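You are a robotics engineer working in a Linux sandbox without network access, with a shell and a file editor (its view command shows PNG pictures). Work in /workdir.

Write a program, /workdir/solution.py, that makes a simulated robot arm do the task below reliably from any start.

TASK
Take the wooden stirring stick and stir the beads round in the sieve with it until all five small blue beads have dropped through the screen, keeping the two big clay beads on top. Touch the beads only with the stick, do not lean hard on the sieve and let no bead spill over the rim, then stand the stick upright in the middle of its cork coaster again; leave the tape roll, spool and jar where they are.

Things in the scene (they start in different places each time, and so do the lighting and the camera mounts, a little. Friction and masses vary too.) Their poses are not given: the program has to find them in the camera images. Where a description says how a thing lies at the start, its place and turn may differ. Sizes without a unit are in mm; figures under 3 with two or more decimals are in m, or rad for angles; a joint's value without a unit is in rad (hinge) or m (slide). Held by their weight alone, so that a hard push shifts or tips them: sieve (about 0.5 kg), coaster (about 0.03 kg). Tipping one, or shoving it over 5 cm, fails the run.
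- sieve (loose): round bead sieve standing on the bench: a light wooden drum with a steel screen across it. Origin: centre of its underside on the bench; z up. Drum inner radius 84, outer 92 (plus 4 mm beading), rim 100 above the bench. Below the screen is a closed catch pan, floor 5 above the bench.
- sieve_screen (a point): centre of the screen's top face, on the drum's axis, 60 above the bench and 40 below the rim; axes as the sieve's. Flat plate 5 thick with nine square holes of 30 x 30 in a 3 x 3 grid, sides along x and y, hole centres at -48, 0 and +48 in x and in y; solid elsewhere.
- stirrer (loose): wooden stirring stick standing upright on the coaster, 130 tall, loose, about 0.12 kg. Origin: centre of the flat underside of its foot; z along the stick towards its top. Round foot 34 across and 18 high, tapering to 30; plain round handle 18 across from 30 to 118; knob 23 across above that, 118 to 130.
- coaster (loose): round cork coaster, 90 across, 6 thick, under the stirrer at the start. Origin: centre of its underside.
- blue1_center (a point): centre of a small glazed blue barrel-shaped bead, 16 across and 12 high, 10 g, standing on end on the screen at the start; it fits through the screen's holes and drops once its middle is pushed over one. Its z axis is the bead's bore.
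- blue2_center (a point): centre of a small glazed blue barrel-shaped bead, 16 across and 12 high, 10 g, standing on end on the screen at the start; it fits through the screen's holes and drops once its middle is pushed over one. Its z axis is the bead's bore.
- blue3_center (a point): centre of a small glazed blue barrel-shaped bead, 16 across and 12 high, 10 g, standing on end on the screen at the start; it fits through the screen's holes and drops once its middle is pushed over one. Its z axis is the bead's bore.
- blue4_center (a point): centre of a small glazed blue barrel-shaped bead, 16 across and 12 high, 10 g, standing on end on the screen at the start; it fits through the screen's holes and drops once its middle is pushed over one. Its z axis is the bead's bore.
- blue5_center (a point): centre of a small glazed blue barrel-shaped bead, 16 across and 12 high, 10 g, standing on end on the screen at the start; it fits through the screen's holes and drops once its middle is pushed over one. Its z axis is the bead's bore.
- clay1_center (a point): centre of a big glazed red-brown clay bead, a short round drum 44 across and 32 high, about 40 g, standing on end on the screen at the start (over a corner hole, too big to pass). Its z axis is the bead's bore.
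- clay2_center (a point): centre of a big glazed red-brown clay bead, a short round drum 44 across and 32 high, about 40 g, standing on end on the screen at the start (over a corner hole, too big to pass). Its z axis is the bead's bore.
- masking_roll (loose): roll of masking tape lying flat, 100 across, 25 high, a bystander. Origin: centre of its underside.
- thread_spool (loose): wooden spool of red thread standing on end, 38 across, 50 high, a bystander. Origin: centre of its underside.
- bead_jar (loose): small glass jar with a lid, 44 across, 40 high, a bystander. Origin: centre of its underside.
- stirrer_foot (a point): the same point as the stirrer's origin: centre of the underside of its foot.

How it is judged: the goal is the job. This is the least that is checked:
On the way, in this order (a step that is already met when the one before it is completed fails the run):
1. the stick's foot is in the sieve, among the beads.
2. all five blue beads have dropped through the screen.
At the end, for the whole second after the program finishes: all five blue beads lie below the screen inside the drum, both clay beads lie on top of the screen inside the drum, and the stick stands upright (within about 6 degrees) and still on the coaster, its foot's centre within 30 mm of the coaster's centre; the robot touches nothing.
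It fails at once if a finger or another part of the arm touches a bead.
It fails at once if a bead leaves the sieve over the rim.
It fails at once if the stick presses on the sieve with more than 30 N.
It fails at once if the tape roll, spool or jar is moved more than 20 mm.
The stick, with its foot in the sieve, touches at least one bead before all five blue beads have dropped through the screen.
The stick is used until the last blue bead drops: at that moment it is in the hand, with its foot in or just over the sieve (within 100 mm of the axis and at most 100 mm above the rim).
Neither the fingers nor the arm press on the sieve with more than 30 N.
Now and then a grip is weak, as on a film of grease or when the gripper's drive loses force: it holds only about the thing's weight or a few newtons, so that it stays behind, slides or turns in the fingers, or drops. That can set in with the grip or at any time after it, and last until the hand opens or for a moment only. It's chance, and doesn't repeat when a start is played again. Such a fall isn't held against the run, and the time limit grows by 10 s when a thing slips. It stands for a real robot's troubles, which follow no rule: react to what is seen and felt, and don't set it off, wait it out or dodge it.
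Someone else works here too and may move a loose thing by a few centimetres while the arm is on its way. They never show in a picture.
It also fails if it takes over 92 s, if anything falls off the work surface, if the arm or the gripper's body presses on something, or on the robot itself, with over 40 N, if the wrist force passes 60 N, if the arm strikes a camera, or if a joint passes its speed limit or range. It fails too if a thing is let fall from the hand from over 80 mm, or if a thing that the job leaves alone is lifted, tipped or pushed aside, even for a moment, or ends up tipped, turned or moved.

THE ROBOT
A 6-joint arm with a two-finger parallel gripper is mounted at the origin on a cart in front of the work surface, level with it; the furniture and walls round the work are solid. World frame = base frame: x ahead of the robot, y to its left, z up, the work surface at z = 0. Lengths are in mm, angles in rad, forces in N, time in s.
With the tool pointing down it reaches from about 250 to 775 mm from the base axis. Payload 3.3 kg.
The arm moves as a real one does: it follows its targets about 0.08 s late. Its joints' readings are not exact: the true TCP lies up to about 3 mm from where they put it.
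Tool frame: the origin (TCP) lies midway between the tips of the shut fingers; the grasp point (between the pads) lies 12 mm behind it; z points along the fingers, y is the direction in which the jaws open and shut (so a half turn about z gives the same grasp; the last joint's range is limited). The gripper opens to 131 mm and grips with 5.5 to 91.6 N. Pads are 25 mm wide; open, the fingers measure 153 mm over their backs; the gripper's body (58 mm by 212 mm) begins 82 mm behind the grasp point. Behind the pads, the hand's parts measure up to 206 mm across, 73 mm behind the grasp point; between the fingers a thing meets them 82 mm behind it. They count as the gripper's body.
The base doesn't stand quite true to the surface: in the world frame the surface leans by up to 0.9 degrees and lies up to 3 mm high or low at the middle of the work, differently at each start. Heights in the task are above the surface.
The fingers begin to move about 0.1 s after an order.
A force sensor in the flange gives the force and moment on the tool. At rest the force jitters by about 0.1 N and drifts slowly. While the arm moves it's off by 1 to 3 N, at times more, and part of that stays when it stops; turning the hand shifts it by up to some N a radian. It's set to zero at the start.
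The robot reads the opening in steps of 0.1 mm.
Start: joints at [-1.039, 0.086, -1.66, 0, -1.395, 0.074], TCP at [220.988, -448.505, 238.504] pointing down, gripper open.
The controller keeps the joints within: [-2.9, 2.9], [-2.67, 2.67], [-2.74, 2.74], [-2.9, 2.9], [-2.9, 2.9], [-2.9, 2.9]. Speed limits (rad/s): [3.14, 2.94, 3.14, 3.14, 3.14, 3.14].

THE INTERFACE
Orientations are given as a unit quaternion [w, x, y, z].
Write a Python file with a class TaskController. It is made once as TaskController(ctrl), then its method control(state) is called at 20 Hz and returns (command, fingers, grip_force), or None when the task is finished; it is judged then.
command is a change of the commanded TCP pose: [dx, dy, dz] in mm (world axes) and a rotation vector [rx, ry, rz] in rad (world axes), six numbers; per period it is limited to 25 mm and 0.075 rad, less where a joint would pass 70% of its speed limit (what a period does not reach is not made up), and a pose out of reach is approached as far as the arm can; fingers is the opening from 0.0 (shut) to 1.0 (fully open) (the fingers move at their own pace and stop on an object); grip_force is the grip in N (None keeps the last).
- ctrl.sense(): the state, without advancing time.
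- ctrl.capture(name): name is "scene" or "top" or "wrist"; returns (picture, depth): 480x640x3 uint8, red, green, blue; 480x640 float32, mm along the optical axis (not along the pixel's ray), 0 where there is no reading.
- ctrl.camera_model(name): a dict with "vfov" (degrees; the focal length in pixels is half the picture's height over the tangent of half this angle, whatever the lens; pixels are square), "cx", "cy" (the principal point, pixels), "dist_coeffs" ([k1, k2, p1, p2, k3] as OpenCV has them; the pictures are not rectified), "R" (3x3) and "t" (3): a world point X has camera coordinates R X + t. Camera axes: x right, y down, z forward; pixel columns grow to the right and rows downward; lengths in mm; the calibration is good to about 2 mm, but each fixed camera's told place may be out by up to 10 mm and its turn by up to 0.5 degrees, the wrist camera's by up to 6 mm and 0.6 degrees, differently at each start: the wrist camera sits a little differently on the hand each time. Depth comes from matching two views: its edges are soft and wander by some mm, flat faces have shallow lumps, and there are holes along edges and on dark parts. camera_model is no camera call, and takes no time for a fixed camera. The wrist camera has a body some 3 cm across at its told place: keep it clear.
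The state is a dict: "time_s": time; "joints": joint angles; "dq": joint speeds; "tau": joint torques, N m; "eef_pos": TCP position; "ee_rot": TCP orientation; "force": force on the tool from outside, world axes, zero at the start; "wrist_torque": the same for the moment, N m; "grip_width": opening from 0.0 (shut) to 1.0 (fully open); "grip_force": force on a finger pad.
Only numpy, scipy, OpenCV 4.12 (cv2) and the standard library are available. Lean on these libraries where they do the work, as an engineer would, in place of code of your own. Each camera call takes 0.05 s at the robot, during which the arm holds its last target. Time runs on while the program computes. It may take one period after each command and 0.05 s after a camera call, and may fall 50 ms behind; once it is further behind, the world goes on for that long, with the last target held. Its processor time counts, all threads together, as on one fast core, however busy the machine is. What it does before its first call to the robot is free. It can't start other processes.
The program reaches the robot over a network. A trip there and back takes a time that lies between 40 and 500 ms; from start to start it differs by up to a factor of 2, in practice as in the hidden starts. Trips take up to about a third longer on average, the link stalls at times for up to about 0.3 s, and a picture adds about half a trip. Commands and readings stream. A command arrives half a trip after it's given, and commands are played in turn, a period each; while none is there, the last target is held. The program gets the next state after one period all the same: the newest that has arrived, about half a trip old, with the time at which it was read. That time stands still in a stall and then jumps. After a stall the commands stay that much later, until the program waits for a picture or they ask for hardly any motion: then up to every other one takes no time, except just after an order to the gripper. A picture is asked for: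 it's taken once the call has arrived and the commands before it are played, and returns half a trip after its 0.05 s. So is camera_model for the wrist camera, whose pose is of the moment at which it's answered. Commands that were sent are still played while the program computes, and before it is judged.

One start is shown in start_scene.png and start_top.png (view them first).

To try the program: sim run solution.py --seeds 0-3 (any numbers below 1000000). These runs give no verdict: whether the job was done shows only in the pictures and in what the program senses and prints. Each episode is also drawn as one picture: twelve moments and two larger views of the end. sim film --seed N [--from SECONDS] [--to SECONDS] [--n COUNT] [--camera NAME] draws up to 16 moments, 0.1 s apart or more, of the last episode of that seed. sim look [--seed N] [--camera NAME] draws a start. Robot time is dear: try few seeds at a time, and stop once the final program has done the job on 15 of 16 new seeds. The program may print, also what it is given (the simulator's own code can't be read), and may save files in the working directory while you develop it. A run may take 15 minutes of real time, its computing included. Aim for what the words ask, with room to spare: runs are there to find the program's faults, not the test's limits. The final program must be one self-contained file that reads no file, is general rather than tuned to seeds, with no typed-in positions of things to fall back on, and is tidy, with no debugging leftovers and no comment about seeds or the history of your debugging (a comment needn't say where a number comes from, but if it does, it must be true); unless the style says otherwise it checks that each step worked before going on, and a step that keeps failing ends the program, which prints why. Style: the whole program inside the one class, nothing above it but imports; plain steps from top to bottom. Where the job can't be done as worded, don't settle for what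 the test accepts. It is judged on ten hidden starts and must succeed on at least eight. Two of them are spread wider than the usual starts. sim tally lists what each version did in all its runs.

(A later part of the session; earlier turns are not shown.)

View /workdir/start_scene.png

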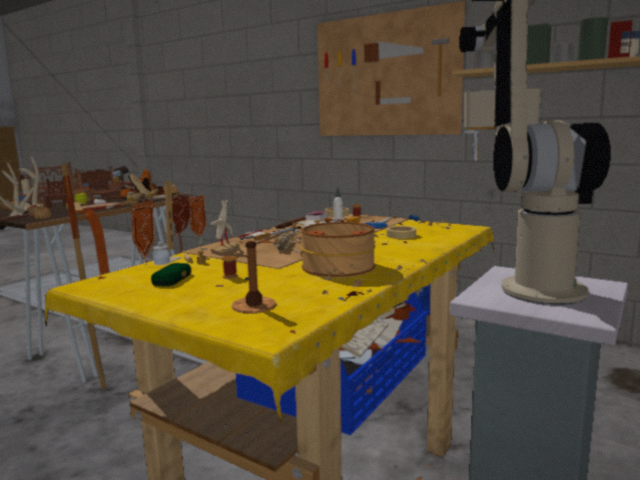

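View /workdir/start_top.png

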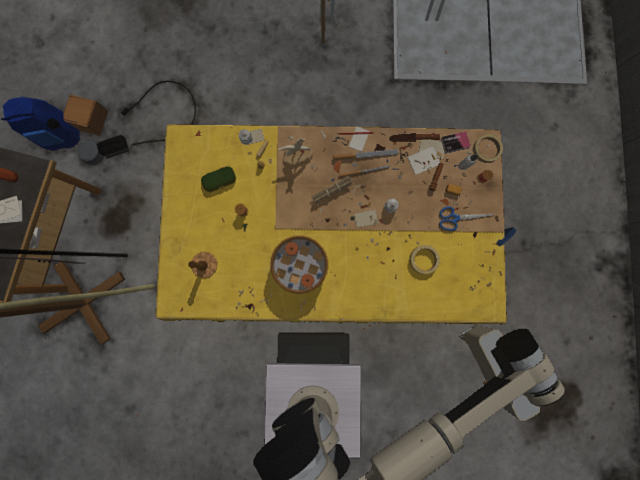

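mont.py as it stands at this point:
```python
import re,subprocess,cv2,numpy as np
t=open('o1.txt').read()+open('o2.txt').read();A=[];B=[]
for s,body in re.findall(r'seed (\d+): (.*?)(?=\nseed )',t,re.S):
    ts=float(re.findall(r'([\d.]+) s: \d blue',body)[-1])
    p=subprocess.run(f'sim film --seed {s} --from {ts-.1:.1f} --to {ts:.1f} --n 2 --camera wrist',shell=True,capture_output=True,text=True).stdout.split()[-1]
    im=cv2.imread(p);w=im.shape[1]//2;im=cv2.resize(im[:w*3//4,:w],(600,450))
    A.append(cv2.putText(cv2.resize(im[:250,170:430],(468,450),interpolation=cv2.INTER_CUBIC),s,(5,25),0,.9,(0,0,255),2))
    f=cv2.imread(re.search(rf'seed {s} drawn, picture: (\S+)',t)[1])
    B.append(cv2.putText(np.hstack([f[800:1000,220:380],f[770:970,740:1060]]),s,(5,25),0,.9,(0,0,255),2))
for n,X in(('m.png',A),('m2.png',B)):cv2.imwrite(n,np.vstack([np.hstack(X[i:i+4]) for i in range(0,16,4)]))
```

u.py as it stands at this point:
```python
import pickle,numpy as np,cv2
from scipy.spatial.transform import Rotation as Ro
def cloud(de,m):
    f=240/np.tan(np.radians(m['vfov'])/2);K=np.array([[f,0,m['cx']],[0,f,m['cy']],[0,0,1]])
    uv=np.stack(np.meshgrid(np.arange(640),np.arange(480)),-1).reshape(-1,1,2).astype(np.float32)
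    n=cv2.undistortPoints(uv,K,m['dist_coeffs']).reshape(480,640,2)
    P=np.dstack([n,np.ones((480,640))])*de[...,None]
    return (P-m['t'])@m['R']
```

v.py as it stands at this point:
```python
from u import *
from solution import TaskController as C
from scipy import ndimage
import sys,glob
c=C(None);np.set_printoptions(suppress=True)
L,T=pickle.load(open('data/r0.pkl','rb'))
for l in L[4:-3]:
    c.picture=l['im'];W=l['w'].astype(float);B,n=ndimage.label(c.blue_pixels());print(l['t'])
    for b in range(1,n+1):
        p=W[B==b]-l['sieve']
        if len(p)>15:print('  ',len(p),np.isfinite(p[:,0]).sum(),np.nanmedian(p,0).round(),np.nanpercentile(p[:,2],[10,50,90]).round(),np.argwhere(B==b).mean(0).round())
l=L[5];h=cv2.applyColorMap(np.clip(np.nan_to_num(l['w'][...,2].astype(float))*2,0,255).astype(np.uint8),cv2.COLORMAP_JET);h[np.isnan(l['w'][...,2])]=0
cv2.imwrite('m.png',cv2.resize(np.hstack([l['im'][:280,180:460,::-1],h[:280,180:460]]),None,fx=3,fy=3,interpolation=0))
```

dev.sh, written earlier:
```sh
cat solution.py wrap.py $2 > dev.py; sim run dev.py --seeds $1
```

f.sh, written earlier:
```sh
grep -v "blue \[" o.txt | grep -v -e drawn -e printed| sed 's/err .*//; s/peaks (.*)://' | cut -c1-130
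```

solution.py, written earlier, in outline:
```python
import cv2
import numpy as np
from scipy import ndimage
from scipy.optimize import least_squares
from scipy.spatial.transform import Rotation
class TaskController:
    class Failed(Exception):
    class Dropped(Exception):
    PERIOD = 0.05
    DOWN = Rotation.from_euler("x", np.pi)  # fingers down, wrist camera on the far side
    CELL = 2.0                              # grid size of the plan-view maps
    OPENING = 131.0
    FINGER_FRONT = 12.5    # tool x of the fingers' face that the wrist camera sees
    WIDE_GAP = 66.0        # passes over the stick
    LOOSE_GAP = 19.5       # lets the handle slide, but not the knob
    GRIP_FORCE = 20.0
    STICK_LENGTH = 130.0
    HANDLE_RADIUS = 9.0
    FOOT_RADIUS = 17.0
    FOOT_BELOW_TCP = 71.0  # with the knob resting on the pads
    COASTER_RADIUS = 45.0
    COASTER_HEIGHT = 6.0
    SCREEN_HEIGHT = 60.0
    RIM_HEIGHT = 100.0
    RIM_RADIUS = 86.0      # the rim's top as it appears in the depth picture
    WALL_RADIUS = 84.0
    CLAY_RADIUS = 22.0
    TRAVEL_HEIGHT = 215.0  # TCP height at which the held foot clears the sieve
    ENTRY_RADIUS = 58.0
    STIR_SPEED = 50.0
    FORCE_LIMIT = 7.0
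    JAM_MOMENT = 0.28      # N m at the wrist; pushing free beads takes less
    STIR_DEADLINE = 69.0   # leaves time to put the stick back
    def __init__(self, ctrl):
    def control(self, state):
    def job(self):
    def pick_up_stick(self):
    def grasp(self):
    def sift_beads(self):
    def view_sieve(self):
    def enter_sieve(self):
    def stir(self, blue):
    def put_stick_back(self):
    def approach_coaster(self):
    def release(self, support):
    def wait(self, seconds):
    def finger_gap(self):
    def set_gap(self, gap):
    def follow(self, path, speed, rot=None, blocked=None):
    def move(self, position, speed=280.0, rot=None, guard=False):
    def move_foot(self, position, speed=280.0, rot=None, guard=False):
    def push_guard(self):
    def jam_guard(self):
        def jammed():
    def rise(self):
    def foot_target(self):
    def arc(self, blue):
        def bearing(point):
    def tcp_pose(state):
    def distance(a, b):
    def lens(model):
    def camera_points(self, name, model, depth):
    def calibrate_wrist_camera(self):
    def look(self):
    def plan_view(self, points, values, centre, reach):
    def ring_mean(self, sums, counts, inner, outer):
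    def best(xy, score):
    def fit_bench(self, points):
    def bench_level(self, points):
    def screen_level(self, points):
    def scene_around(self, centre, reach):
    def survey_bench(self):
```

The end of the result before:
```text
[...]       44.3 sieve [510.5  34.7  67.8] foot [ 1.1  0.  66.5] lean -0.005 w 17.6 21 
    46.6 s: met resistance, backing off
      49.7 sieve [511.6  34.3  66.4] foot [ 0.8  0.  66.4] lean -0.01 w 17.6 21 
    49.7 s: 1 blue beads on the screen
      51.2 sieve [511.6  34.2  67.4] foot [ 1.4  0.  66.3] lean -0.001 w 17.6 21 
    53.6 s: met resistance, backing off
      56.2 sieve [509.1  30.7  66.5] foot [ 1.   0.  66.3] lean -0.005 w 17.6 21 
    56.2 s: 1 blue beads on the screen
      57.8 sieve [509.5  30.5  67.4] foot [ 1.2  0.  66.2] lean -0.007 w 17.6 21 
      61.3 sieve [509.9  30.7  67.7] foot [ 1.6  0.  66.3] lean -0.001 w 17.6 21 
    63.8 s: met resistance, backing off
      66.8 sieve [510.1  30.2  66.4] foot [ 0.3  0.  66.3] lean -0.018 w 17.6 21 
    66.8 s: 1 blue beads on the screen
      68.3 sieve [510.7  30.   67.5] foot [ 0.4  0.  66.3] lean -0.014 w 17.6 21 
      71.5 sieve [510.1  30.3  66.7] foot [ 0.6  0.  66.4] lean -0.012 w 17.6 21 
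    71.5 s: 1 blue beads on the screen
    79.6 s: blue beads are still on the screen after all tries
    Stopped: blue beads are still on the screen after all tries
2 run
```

```bash
cd /workdir; rm -f data/r*.pkl; sim run solution.py --seeds 300-307 > o1.txt; sim run solution.py --seeds 308-315 > o2.txt; cat o1.txt o2.txt | sed 's/peaks (.*)://' | grep -v -e printed -e drawn | cut -c1-90; python3 mont.py; sim tally | tail -1
```

View /workdir/m.png

View /workdir/m2.png

```text
seed 300: ran (41.63 s, 1.09 s of it while the program computed)
   {'wrist_N': 3.17, 'joint_speed': 0.29}
    12.1 s: 5 blue beads on the screen
    31.9 s: 0 blue beads on the screen
    40.3 s: the stick stands 3 mm from the coaster's centre
    Done: no blue bead is left on the screen and the stick stands on its coaster.
seed 301: ran (44.78 s, 0.97 s of it while the program computed)
   {'wrist_N': 11.0, 'joint_speed': 0.27}
    10.9 s: 4 blue beads on the screen
    13.8 s: met resistance, backing off
    15.8 s: 4 blue beads on the screen
    35.5 s: 0 blue beads on the screen
    43.4 s: the stick stands 2 mm from the coaster's centre
    Done: no blue bead is left on the screen and the stick stands on its coaster.
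seed 302: ran (42.36 s, 1.02 s of it while the program computed)
   {'wrist_N': 3.5, 'joint_speed': 0.25}
    13.3 s: 5 blue beads on the screen
    32.5 s: 0 blue beads on the screen
    41.0 s: the stick stands 4 mm from the coaster's centre
    Done: no blue bead is left on the screen and the stick stands on its coaster.
seed 303: ran (39.38 s, 0.94 s of it while the program computed)
   {'wrist_N': 3.35, 'joint_speed': 0.22}
    9.7 s: 5 blue beads on the screen
    29.9 s: 0 blue beads on the screen
    38.0 s: the stick stands 4 mm from the coaster's centre
    Done: no blue bead is left on the screen and the stick stands on its coaster.
seed 304: ran (38.14 s, 0.82 s of it while the program computed)
   {'wrist_N': 3.73, 'joint_speed': 0.22}
    10.4 s: 5 blue beads on the screen
    28.6 s: 0 blue beads on the screen
    36.8 s: the stick stands 3 mm from the coaster's centre
    Done: no blue bead is left on the screen and the stick stands on its coaster.
seed 305: ran (42.01 s, 1.1 s of it while the program computed)
   {'wrist_N': 4.45, 'joint_speed': 0.23}
    11.0 s: 5 blue beads on the screen
    32.2 s: 0 blue beads on the screen
    40.6 s: the stick stands 4 mm from the coaster's centre
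    Done: no blue bead is left on the screen and the stick stands on its coaster.
seed 306: ran (46.31 s, 0.9 s of it while the program computed)
   {'wrist_N': 3.72, 'joint_speed': 0.25}
    12.1 s: 5 blue beads on the screen
    18.1 s: met resistance, backing off
    21.4 s: 3 blue beads on the screen
    36.7 s: 0 blue beads on the screen
    45.0 s: the stick stands 2 mm from the coaster's centre
    Done: no blue bead is left on the screen and the stick stands on its coaster.
seed 307: ran (38.51 s, 0.97 s of it while the program computed)
   {'wrist_N': 4.18, 'joint_speed': 0.22}
    11.4 s: 5 blue beads on the screen
    28.8 s: 0 blue beads on the screen
    37.2 s: the stick stands 4 mm from the coaster's centre
    Done: no blue bead is left on the screen and the stick stands on its coaster.
8 run
seed 308: ran (40.7 s, 1.06 s of it while the program computed)
   {'wrist_N': 3.38, 'joint_speed': 0.2}
    10.2 s: 5 blue beads on the screen
    31.3 s: 0 blue beads on the screen
    39.3 s: the stick stands 4 mm from the coaster's centre
    Done: no blue bead is left on the screen and the stick stands on its coaster.
seed 309: ran (41.78 s, 1.1 s of it while the program computed)
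   {'wrist_N': 4.07, 'joint_speed': 0.21}
    10.7 s: 5 blue beads on the screen
    32.2 s: 0 blue beads on the screen
    40.5 s: the stick stands 4 mm from the coaster's centre
    Done: no blue bead is left on the screen and the stick stands on its coaster.
seed 310: ran (40.97 s, 1.12 s of it while the program computed)
   {'wrist_N': 3.22, 'joint_speed': 0.22}
    11.2 s: 5 blue beads on the screen
    30.6 s: 0 blue beads on the screen
    39.6 s: the stick stands 6 mm from the coaster's centre
    Done: no blue bead is left on the screen and the stick stands on its coaster.
seed 311: ran (37.88 s, 1.12 s of it while the program computed)
   {'wrist_N': 3.36, 'joint_speed': 0.2}
    10.3 s: 5 blue beads on the screen
    28.4 s: 0 blue beads on the screen
    36.5 s: the stick stands 2 mm from the coaster's centre
    Done: no blue bead is left on the screen and the stick stands on its coaster.
seed 312: ran (40.76 s, 0.75 s of it while the program computed)
   {'wrist_N': 4.23, 'joint_speed': 0.28}
    11.2 s: 5 blue beads on the screen
    31.4 s: 0 blue beads on the screen
    39.4 s: the stick stands 2 mm from the coaster's centre
    Done: no blue bead is left on the screen and the stick stands on its coaster.
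seed 313: ran (41.52 s, 0.86 s of it while the program computed)
   {'wrist_N': 3.76, 'joint_speed': 0.24}
    11.1 s: 5 blue beads on the screen
    32.0 s: 0 blue beads on the screen
    40.2 s: the stick stands 3 mm from the coaster's centre
    Done: no blue bead is left on the screen and the stick stands on its coaster.
seed 314: ran (44.78 s, 0.82 s of it while the program computed)
   {'wrist_N': 3.22, 'joint_speed': 0.28}
    12.4 s: 5 blue beads on the screen
    35.0 s: 0 blue beads on the screen
    43.5 s: the stick stands 3 mm from the coaster's centre
    Done: no blue bead is left on the screen and the stick stands on its coaster.
seed 315: ran (39.88 s, 0.67 s of it while the program computed)
   {'wrist_N': 3.46, 'joint_speed': 0.25}
    11.8 s: 5 blue beads on the screen
    30.2 s: 0 blue beads on the screen
    38.5 s: the stick stands 4 mm from the coaster's centre
    Done: no blue bead is left on the screen and the stick stands on its coaster.
8 run
version 17, solution.py as it stands: 16 runs, on seeds 300-315; peak wrist force 11 N, highest fall 46 mm, largest shift of a thing to be left alone 0 mm
```

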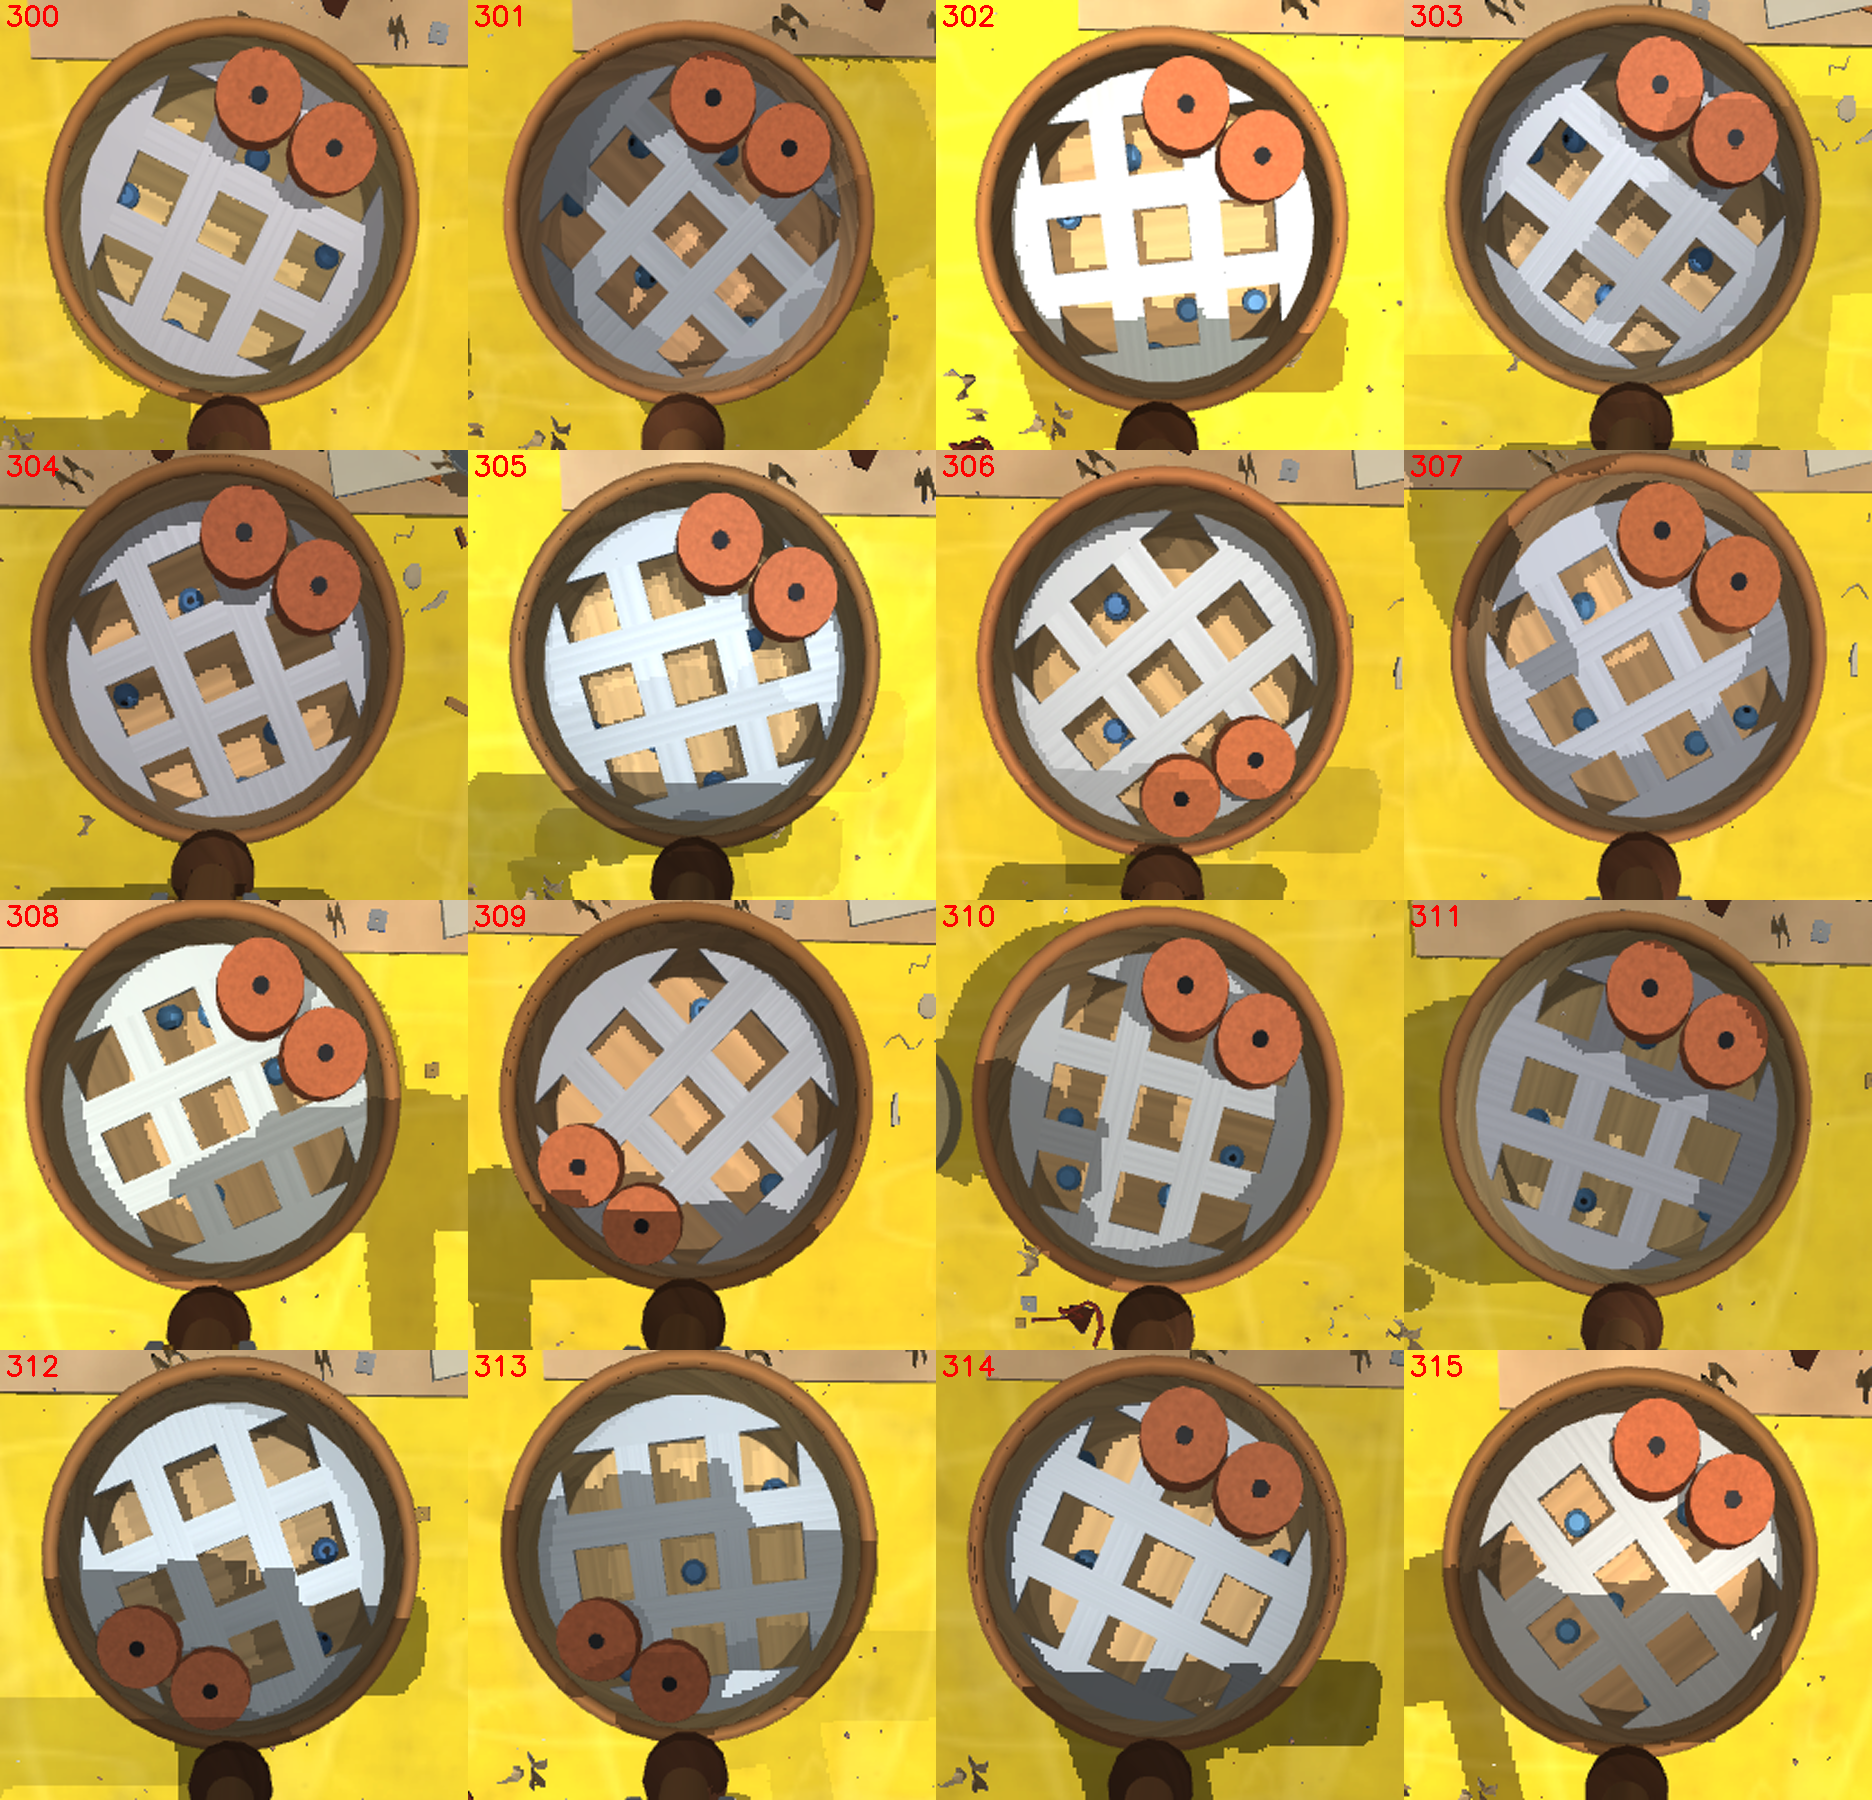

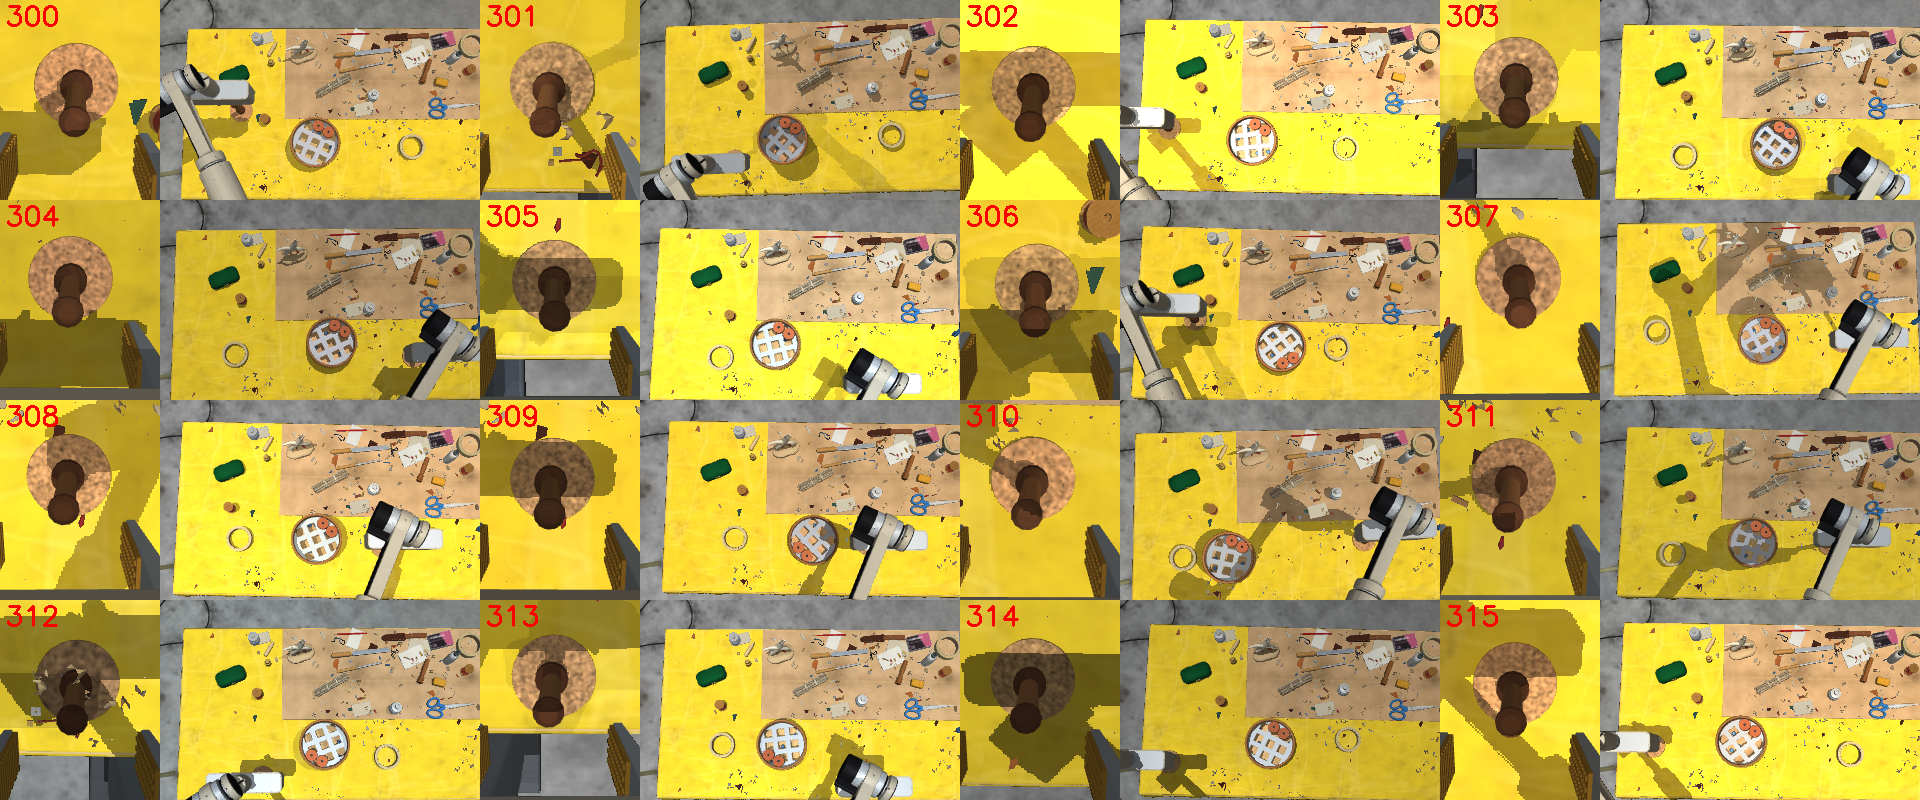

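```bash
cd /workdir; cp $(sim film --seed 301 --from 10.8 --to 15.8 --n 6 --camera wrist | awk '{print $2}') m.png;cp $(sim film --seed 301 --from 0 --to 10.8 --n 9 --camera wrist | awk '{print $2}') m2.png
```

View /workdir/m.png

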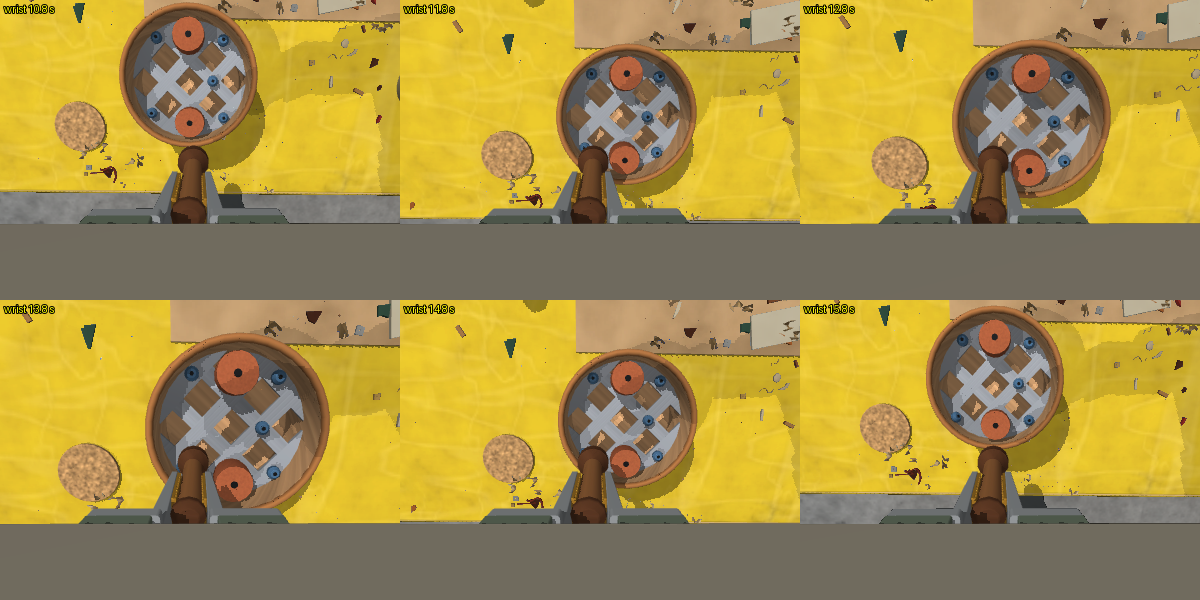

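```bash
cd /workdir; cat > fc.py <<'E'
_B2=TaskController
class TaskController(_B2):
    def enter_sieve(s):
        raise s.Failed('x')
        yield
E
sh dev.sh 301 fc.py | tail -7;  cat > v.py <<'E'
from u import *
from solution import TaskController as C
from scipy import ndimage
c=C(None);np.set_printoptions(suppress=True)
L,T=pickle.load(open('data/r0.pkl','rb'));l=L[-1]
c.picture=l['im'];c.world=W=l['w'].astype(float);c.sieve=l['sieve'];B,n=ndimage.label(c.blue_pixels())
for b in range(1,n+1):
    p=W[B==b]-l['sieve']
    if len(p)>15:print('  ',len(p),np.isfinite(p[:,0]).sum(),np.nanmedian(p,0).round(),np.nanpercentile(p[:,2],[10,50,90]).round(),np.argwhere(B==b).mean(0).round())
h=cv2.applyColorMap(np.clip(np.nan_to_num(W[...,2])*2,0,255).astype(np.uint8),cv2.COLORMAP_JET);h[np.isnan(W[...,2])]=0
cv2.imwrite('m.png',cv2.resize(np.hstack([l['im'][:280,180:460,::-1],h[:280,180:460]]),None,fx=3,fy=3,interpolation=0))
E
python3 v.py
```

View /workdir/m.png

```text
      11.0 sieve [506.2  63.2  56.4] foot [ 0.8  0.  72.7] lean -0.009 w 17.9 17 err [ 0.3 -0.2  1.2]
         blue [[58, 44, 9], [54, -47, 8], [0, -34, 8], [-52, -50, 9]]
    11.0 s: 4 blue beads on the screen
    Stopped: x
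    log 0 hold: force [16.9 17.  17. ] width [17.9 17.9 17.9]
seed 301 drawn, picture: /workdir/pics/film_89_301.png
1 run
   111 111 [103. 184. -59.] [-60. -59. -58.] [ 13. 122.]
   233 233 [58. 44.  9.] [ 6.  9. 11.] [ 48. 252.]
   259 259 [ 54. -47.   8.] [ 4.  8. 10.] [ 53. 363.]
   240 239 [  0. -34.   8.] [ 2.  8. 11.] [120. 345.]
   200 200 [-52. -50.   9.] [ 5.  9. 12.] [181. 363.]
```

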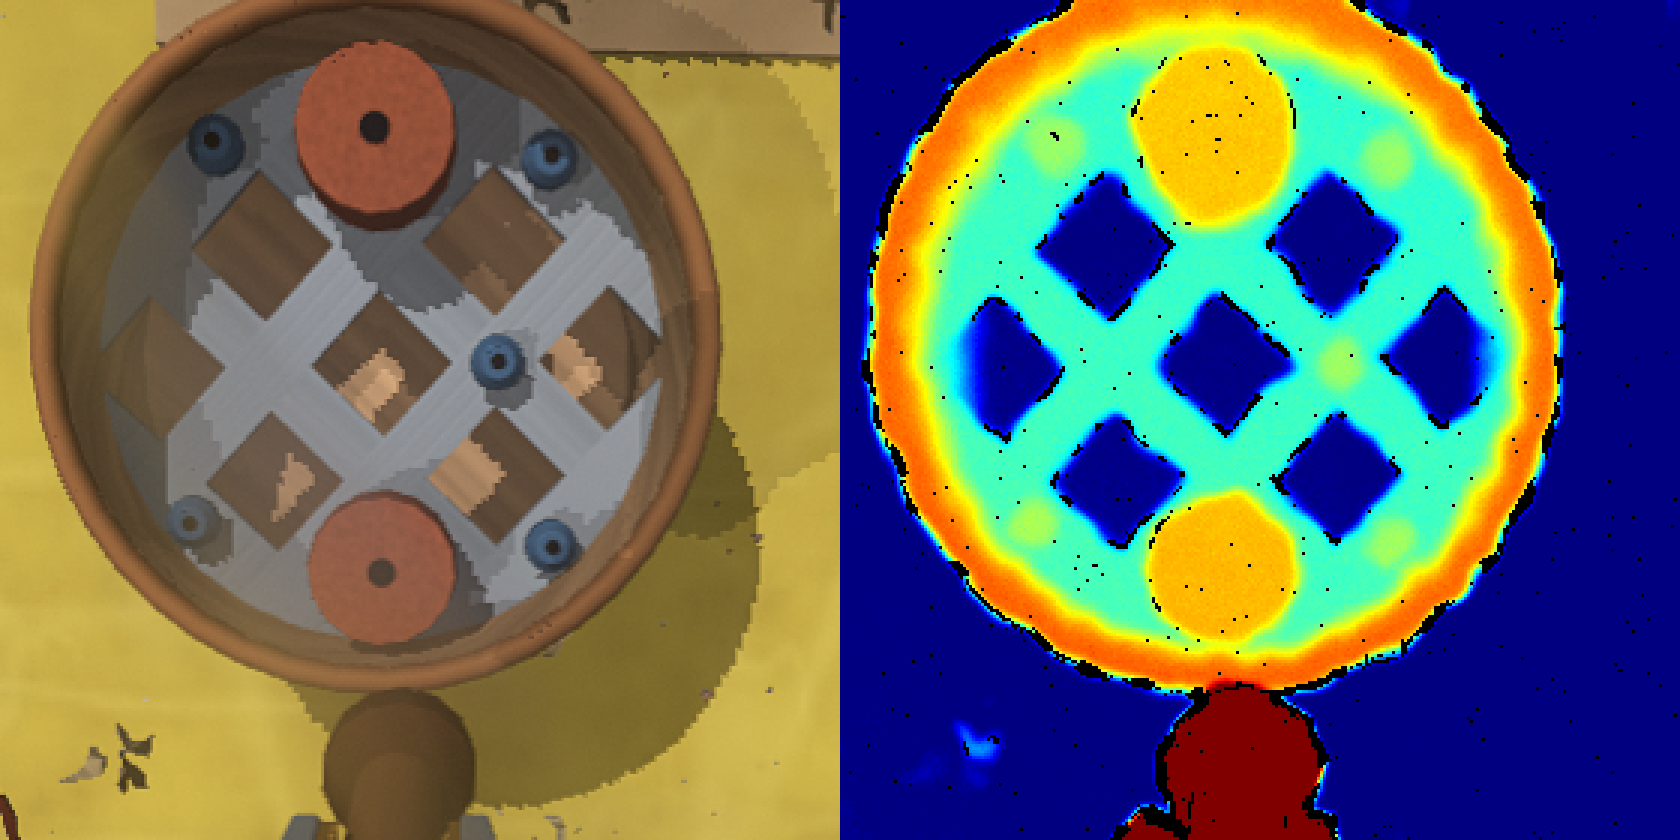

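```bash
cd /workdir; rm -rf data __pycache__ e?.py ed.py f?.py fa?.py cal.py dev.py dev.sh f.sh exp.py probe.py wrap.py u.py v.py plot.py show.py mont.py m.png m2.png o*.txt; ls; sim tally | tail -1; grep -n -i -E "seed|debug|pickle|open\(" solution.py
```

```text
pics
solution.py
start_scene.png
start_top.png
version 18, dev.py: 1 runs, on seeds 301; peak wrist force 4 N, highest fall 0 mm, largest shift of a thing to be left alone 0 mm
```

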